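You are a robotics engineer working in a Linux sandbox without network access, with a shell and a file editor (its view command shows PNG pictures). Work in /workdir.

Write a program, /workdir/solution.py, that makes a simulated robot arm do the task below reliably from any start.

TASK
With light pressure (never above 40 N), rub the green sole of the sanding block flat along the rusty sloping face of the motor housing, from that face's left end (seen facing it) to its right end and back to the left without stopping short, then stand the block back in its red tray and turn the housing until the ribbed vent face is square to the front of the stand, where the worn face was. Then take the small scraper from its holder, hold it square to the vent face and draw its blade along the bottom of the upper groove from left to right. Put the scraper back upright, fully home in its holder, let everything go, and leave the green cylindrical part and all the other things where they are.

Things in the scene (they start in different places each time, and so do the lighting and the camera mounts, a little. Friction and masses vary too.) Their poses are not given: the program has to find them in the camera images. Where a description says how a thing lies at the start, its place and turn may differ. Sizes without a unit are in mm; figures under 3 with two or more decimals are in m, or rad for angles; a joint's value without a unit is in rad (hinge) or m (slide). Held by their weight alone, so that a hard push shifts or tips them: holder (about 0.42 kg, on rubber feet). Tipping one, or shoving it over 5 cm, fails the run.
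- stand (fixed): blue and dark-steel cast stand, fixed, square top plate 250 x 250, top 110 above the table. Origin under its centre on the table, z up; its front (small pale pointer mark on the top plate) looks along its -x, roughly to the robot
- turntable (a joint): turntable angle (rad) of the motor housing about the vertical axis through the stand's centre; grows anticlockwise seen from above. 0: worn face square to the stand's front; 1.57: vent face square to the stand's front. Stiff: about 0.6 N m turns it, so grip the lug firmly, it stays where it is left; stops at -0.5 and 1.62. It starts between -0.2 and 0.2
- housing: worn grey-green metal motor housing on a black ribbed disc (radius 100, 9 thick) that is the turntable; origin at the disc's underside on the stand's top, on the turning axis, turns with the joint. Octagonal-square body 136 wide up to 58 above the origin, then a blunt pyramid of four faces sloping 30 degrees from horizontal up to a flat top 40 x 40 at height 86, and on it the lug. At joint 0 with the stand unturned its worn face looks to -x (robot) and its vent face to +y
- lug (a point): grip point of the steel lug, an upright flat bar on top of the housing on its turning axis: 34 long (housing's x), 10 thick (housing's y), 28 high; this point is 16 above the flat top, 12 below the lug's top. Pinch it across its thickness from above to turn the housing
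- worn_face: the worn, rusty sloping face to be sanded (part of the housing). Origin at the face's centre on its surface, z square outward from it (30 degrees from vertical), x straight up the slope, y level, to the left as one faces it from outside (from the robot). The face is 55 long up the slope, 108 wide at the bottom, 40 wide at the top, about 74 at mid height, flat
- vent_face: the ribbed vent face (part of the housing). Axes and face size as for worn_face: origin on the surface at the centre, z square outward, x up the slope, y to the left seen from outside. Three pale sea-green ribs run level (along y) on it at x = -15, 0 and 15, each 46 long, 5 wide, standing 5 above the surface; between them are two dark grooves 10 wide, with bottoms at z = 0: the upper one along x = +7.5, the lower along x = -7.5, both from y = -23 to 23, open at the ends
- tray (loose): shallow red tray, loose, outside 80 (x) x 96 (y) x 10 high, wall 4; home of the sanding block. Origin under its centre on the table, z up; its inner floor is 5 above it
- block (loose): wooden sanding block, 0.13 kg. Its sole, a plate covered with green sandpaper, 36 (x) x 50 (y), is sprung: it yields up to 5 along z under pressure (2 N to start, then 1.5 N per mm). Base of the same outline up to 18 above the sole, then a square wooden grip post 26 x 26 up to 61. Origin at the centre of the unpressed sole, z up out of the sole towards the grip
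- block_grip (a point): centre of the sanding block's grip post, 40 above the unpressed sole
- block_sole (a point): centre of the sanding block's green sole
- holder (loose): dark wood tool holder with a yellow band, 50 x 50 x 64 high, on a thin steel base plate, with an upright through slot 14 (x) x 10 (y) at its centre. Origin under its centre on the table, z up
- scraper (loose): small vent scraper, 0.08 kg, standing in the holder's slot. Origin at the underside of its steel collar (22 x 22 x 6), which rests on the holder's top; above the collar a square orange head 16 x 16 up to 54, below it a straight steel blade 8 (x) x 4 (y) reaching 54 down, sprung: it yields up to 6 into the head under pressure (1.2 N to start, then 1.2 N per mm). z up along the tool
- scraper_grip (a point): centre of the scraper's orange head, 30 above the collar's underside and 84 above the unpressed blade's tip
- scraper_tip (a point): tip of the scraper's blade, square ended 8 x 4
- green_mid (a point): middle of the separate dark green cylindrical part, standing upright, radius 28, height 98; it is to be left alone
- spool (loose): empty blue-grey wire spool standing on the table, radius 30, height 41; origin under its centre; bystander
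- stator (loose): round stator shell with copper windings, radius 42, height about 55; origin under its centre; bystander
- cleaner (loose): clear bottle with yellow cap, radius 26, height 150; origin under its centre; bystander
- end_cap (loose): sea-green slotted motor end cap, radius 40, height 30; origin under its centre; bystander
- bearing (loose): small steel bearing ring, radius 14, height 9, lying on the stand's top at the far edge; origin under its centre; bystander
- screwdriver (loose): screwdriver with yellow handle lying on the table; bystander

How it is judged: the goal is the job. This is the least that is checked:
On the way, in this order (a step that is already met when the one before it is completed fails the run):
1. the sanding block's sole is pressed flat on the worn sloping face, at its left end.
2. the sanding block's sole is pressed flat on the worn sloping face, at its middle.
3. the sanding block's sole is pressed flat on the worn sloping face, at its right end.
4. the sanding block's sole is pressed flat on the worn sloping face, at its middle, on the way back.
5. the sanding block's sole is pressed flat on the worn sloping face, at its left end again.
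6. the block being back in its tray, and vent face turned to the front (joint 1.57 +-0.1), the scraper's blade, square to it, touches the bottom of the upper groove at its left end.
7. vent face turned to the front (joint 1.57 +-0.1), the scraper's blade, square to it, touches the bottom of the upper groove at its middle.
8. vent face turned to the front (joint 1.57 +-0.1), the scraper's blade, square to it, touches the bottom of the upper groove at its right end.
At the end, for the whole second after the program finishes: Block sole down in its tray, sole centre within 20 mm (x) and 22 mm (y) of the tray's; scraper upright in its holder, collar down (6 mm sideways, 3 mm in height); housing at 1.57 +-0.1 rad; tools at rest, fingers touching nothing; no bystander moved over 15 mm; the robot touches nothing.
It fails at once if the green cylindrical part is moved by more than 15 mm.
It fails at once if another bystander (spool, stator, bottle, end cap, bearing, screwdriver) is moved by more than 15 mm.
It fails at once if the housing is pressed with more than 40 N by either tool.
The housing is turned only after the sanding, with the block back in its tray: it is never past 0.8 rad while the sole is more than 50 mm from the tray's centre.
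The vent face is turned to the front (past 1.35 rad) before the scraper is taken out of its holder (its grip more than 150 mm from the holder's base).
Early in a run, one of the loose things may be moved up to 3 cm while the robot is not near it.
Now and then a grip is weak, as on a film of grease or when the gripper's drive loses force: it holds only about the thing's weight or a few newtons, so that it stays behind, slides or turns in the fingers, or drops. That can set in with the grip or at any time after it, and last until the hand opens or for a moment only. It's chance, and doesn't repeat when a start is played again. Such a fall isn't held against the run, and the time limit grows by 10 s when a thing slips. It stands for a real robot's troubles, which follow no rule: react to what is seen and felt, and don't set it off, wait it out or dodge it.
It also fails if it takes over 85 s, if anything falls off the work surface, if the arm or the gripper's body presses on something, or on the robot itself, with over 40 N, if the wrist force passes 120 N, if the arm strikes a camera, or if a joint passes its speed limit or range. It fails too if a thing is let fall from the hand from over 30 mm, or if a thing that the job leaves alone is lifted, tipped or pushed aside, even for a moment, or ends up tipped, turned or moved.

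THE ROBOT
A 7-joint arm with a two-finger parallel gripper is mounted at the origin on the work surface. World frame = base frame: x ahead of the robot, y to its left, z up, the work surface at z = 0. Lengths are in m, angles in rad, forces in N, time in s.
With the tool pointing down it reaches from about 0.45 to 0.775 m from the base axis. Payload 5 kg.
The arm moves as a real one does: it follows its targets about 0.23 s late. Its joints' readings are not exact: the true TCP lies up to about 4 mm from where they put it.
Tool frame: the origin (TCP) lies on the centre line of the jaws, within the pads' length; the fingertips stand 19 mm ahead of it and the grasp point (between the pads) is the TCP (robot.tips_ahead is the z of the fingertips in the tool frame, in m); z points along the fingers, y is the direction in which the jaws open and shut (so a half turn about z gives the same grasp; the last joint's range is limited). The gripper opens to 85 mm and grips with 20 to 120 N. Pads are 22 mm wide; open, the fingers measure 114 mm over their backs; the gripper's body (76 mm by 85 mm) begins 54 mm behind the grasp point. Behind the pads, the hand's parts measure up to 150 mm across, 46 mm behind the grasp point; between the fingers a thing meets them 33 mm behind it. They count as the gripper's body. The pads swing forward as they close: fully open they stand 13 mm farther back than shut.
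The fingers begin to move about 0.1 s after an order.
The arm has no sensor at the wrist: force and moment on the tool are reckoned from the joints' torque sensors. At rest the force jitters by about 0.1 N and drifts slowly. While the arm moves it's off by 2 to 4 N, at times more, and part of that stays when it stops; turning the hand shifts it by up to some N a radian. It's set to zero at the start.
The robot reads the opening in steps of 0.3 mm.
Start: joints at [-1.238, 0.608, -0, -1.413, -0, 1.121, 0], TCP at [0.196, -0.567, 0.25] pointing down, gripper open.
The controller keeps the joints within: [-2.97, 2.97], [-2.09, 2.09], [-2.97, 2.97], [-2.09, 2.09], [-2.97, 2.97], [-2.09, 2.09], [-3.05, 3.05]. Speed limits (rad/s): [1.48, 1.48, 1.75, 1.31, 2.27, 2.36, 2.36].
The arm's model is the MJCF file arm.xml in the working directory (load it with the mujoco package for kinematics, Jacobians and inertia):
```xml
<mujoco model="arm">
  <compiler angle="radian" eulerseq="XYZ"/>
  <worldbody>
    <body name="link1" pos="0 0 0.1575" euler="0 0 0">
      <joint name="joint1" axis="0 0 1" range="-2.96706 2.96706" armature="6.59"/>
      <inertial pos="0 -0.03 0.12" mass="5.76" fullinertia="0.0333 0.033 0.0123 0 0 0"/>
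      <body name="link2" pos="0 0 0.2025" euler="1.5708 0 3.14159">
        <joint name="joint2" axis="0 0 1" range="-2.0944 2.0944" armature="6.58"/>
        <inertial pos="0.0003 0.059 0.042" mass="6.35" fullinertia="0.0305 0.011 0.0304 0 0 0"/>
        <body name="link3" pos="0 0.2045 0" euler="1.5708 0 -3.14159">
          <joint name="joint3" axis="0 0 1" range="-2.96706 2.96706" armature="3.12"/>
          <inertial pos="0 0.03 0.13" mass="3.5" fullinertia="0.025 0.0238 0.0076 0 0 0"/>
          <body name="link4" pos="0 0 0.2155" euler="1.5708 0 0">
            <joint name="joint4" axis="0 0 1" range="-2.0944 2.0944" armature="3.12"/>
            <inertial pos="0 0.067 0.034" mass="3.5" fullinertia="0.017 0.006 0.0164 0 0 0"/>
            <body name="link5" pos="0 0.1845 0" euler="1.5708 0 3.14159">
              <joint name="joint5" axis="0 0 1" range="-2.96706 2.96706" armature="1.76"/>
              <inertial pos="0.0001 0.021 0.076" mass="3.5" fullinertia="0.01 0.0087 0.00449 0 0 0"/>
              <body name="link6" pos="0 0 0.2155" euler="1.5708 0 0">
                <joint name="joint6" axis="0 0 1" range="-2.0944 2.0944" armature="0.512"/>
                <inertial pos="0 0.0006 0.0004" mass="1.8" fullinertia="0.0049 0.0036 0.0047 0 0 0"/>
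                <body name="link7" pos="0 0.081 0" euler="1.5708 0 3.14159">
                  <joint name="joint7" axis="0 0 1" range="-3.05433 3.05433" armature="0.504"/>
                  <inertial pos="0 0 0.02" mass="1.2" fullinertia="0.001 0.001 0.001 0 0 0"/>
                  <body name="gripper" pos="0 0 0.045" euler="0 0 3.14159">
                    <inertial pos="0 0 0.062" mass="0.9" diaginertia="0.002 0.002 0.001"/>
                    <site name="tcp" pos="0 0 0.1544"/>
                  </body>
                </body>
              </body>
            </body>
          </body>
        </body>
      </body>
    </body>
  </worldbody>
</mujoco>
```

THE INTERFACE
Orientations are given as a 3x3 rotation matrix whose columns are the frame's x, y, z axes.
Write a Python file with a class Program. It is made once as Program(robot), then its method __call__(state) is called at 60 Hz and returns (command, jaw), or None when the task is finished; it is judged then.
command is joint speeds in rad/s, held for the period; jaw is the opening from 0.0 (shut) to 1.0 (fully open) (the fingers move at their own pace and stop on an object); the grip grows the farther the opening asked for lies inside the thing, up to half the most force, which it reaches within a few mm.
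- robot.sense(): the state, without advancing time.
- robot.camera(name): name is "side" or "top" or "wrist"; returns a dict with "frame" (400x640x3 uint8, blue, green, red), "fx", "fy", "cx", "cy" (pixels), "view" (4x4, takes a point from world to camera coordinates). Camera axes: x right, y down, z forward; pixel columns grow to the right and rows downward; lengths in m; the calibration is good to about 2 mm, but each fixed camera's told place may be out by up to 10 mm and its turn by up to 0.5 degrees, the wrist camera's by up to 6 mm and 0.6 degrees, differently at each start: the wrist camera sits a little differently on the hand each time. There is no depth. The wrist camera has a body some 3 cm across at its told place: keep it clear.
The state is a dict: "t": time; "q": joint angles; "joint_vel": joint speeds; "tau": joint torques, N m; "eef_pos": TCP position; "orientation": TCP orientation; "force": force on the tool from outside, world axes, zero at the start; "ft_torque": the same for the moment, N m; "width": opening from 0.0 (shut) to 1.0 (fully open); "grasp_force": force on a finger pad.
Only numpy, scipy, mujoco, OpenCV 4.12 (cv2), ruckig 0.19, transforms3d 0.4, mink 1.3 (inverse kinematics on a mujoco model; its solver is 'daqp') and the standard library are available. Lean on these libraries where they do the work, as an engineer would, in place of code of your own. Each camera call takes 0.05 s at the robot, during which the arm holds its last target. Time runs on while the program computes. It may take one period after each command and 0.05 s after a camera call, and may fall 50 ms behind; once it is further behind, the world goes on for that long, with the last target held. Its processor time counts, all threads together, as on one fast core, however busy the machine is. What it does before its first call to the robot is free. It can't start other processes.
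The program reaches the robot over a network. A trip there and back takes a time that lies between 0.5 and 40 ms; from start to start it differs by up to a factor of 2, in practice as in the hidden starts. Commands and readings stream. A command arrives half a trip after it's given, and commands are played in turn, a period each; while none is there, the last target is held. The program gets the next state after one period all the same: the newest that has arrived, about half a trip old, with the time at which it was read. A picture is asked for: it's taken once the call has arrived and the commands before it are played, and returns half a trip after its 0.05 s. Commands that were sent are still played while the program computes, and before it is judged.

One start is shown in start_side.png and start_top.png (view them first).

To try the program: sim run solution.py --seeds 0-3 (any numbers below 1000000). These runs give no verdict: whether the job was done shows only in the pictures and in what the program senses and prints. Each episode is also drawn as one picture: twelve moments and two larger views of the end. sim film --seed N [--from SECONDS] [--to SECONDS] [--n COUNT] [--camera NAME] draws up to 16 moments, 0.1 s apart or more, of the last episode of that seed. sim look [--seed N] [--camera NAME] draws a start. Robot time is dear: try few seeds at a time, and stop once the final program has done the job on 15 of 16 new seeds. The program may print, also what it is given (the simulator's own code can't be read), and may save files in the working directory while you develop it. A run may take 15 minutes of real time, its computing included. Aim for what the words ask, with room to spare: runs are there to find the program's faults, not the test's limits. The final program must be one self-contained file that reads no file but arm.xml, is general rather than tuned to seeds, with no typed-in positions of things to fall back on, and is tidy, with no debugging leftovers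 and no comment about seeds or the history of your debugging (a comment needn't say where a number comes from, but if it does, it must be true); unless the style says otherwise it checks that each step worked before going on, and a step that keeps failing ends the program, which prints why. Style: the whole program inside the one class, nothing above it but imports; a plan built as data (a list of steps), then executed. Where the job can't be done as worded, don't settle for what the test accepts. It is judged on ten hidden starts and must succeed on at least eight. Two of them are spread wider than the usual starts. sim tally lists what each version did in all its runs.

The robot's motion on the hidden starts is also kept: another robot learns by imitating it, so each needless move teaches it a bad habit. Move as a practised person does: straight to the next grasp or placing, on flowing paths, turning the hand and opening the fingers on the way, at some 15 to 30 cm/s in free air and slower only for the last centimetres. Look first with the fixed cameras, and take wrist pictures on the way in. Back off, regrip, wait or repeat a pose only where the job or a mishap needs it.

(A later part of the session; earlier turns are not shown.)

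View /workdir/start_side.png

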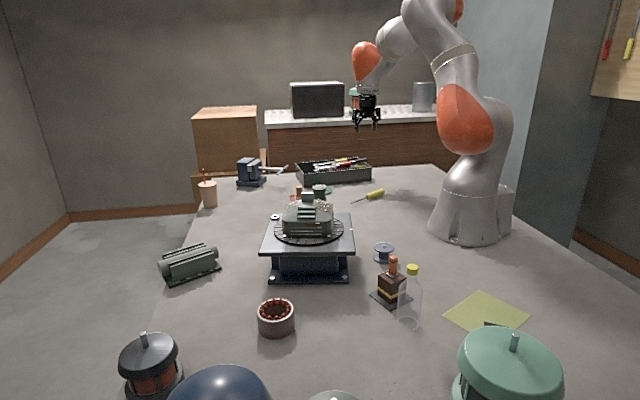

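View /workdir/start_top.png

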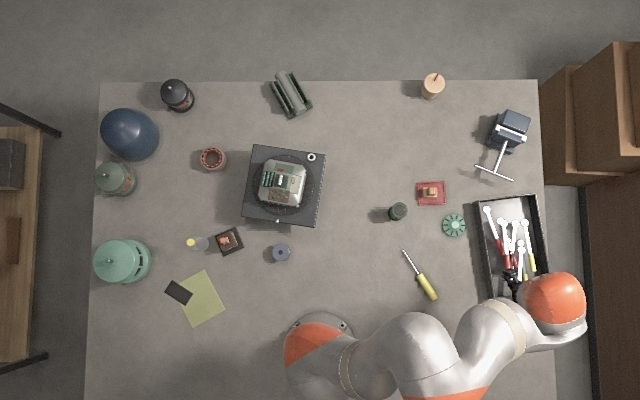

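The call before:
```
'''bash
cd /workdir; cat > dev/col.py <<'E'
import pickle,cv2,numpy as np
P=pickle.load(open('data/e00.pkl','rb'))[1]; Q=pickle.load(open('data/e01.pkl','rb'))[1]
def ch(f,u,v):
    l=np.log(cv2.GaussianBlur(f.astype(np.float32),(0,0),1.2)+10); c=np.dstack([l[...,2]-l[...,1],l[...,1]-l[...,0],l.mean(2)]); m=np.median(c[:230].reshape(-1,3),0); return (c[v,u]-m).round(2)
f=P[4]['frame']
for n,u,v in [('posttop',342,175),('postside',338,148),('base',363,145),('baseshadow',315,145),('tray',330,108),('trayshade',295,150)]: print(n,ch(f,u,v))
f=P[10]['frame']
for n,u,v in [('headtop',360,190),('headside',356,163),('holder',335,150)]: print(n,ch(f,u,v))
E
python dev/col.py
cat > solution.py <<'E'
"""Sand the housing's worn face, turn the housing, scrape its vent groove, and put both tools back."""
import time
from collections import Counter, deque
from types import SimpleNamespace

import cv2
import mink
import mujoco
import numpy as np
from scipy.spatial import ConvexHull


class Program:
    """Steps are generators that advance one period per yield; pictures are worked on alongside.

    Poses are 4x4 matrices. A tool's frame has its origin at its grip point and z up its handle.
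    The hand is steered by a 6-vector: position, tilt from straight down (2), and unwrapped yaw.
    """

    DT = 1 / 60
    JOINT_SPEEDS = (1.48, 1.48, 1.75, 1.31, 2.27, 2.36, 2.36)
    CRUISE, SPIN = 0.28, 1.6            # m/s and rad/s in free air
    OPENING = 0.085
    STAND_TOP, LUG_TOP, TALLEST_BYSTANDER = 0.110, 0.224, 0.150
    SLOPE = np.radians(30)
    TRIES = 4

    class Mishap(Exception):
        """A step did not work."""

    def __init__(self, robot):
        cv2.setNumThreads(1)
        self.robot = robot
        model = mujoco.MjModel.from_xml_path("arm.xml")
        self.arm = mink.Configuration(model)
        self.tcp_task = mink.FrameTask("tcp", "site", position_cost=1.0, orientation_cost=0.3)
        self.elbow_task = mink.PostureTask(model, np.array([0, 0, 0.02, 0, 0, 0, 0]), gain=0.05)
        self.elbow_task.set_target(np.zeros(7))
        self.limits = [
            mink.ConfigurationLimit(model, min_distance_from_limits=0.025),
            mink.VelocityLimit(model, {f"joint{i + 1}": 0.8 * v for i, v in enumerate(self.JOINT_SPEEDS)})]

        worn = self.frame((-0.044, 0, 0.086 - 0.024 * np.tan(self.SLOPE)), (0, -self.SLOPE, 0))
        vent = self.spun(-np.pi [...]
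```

View /workdir/pics/a.png

```text
posttop [ 0.18  0.11 -0.01]
postside [ 0.36  0.13 -0.78]
base [0.13 0.12 0.19]
baseshadow [ 0.15  0.15 -0.51]
tray [ 0.61 -0.03 -0.44]
trayshade [ 0.61 -0.03 -0.92]
headtop [ 0.38  0.2  -0.02]
headside [ 0.39  0.21 -0.06]
holder [ 0.23  0.07 -0.65]
p00 0.37 pa0.95 st0.57 st0.99 tr0.62 tr0.51 ho0.59 ho0.50 [ 0.635 -0.084 -0.222] [0.556 0.202 0.081] [ 0.402 -0.679  0.095] 12
       [(15, 0, np.float64(0.0)), (15, -1, np.float64(0.0))]
p01 0.21 pa0.97 st0.82 st0.53 tr0.58 tr0.54 ho0.75 ho0.38 [ 0.612 -0.07   0.198] [0.477 0.237 0.064] [ 0.542 -0.426 -0.152] 8
       [(15, 0, np.float64(0.0)), (15, -1, np.float64(0.0))]
p02 0.21 pa0.97 st0.95 st0.62 tr0.62 tr0.61 ho0.62 ho0.54 [ 0.561 -0.093  0.023] [ 0.361 -0.338  0.22 ] [ 0.729 -0.647 -0.504] 8
       [(15, 0, np.float64(0.0)), (30, -1, np.float64(181.4))]
p03 0.21 pa0.99 st0.54 st0.94 tr0.67 tr0.58 ho0.57 ho0.58 [ 0.681 -0.009  0.084] [ 0.58  -0.325  0.026] [ 0.737 -0.633 -0.481] 9
       [(15, 0, np.float64(0.0)), (30, -1, np.float64(181.4))]
p04 0.2 pa0.97 st0.98 st0.58 tr0.58 tr0.58 ho0.74 ho0.62 [ 0.627 -0.004 -0.047] [ 0.507 -0.397  0.161] [ 0.496  0.297 -0.445] 4
       [(15, 0, np.float64(0.0)), (15, -1, np.float64(0.0))]
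p05 0.22 pa0.97 st0.50 st0.95 tr0.62 tr0.62 ho0.69 ho0.66 [ 0.629  0.091 -0.198] [ 0.546 -0.255  0.306] [ 0.483  0.213 -0.031] 14
       [(15, 0, np.float64(0.0)), (15, -1, np.float64(23.5))]
p06 0.21 pa0.73 st1.00 st0.64 tr0.48 tr0.54 ho0.61 ho0.26 [ 0.612 -0.006 -0.1  ] [ 0.314 -0.627 -0.202] [ 0.394  0.294 -0.063] 11
       [(15, 0, np.float64(0.0)), (15, 1, np.float64(0.0))]
p07 0.21 pa0.96 st0.58 st0.99 tr0.66 tr0.51 ho0.64 ho0.63 [ 0.571 -0.055 -0.046] [0.569 0.182 0.184] [ 0.349 -0.274 -0.083] 11
       [(15, 0, np.float64(0.0)), (15, 1, np.float64(0.0))]
p08 0.23 pa0.99 st0.95 st0.57 tr0.66 tr0.54 ho0.61 ho0.61 [ 0.669  0.089 -0.188] [ 0.642 -0.27   0.165] [ 0.281 -0.698 -0.056] 8
       [(15, 0, np.float64(0.0)), (15, -1, np.float64(0.0))]
p09 0.22 pa0.97 st0.51 st0.95 tr0.64 tr0.64 ho0.59 ho0.72 [ 0.524 -0.115 -0.206] [0.426 0.153 0.406] [ 0.364 -0.3    0.154] 10
       [(22, 0, np.float64(0.0)), (22, 1, np.float64(0.0))]
p10 0.21 pa0.97 st0.50 st0.88 tr0.69 tr0.57 ho0.64 ho0.65 [ 0.652 -0.004 -0.079] [ 0.518 -0.336  0.232] [0.447 0.218 0.039] 10
       [(15, 0, np.float64(1.6)), (15, -1, np.float64(0.0))]
p11 0.23 pa0.94 st0.49 st0.93 tr0.64 tr0.57 ho0.66 ho0.56 [0.67  0.106 0.005] [ 0.47  -0.128  0.049] [ 0.206 -0.604  0.102] 13
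       [(15, 0, np.float64(0.0)), (15, 1, np.float64(0.0))]
p12 0.19 pa0.94 st0.64 st0.97 tr0.66 tr0.58 ho0.49 ho0.63 [ 0.672 -0.009  0.167] [ 0.437 -0.215 -0.051] [ 0.292 -0.627 -0.404] 10
       [(15, 0, np.float64(2.2)), (15, -1, np.float64(23.2))]
p13 0.22 pa0.97 st0.58 st0.99 tr0.63 tr0.53 ho0.68 ho0.48 [ 0.591  0.134 -0.144] [ 0.511 -0.145  0.329] [ 0.365  0.254 -0.387] 10
       [(15, 0, np.float64(0.0)), (15, -1, np.float64(1.6))]
p14 0.2 pa0.86 st0.60 st0.80 tr0.58 tr0.61 ho0.57 ho0.69 [0.648 0.085 0.066] [ 0.321 -0.628 -0.008] [ 0.569 -0.381  0.377] 7
       [(15, 0, np.float64(0.0)), (15, -1, np.float64(0.0))]
p15 0.19 pa0.97 st0.97 st0.54 tr0.57 tr0.52 ho0.55 ho0.51 [ 0.608  0.115 -0.038] [ 0.522 -0.18   0.197] [ 0.429  0.213 -0.217] 7
       [(15, 0, np.float64(0.0)), (15, -1, np.float64(17.4))]
p16 0.23 pa0.95 st0.52 st1.00 tr0.60 tr0.42 ho0.60 ho0.60 [ 0.616  0.025 -0.057] [ 0.304 -0.307  0.199] [ 0.361 -0.671  0.081] 8
       [(15, 0, np.float64(0.0)), (15, -1, np.float64(0.0))]
p17 0.23 pa0.97 st0.54 st0.96 tr0.46 tr0.54 ho0.66 ho0.53 [0.597 0.096 0.077] [ 0.319 -0.669  0.329] [ 0.436 -0.112  0.229] 11
       [(15, 0, np.float64(0.0)), (15, 1, np.float64(0.0))]
p18 0.24 pa0.97 st0.99 st0.39 tr0.61 tr0.52 ho0.70 ho0.37 [ 0.622 -0.055 -0.098] [0.361 0.344 0.055] [ 0.365 -0.32   0.285] 12
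       [(15, 0, np.float64(0.0)), (15, 1, np.float64(0.0))]
p19 0.26 pa0.96 st0.64 st0.94 tr0.57 tr0.54 ho0.53 ho0.55 [ 0.626  0.087 -0.188] [0.361 0.305 0.032] [ 0.73  -0.605 -0.056] 9
       [(15, -1, np.float64(6.8)), (30, -1, np.float64(144.9))]
p20 0.29 pa0.97 st0.74 st0.79 tr0.57 tr0.49 ho0.75 ho0.52 [ 0.632  0.01  -0.085] [ 0.479 -0.242 -0.154] [ 0.496  0.368 -0.422] 6
       [(15, 0, np.float64(0.0)), (15, -1, np.float64(0.0))]
p21 0.24 pa0.97 st0.94 st0.37 tr0.75 tr0.48 ho0.53 ho0.51 [0.603 0.086 0.024] [ 0.364 -0.251  0.166] [ 0.69  -0.64  -0.566] 9
       [(15, 0, np.float64(0.0)), (15, -1, np.float64(150.0))]
p22 0.22 pa0.99 st0.69 st0.88 tr0.60 tr0.58 ho0.48 ho0.53 [ 0.702 -0.073  0.167] [ 0.337 -0.264  0.261] [ 0.47  -0.576 -0.082] 11
       [(15, 0, np.float64(0.0)), (15, -1, np.float64(0.0))]
p23 0.23 pa0.99 st0.60 st0.97 tr0.62 tr0.50 ho0.60 ho0.57 [ 0.661 -0.11  -0.178] [0.44  0.188 0.182] [ 0.716 -0.64  -0.495] 12
       [(15, 0, np.float64(0.0)), (30, -1, np.float64(177.7))]
[-0.734 -0.274  0.024]
```

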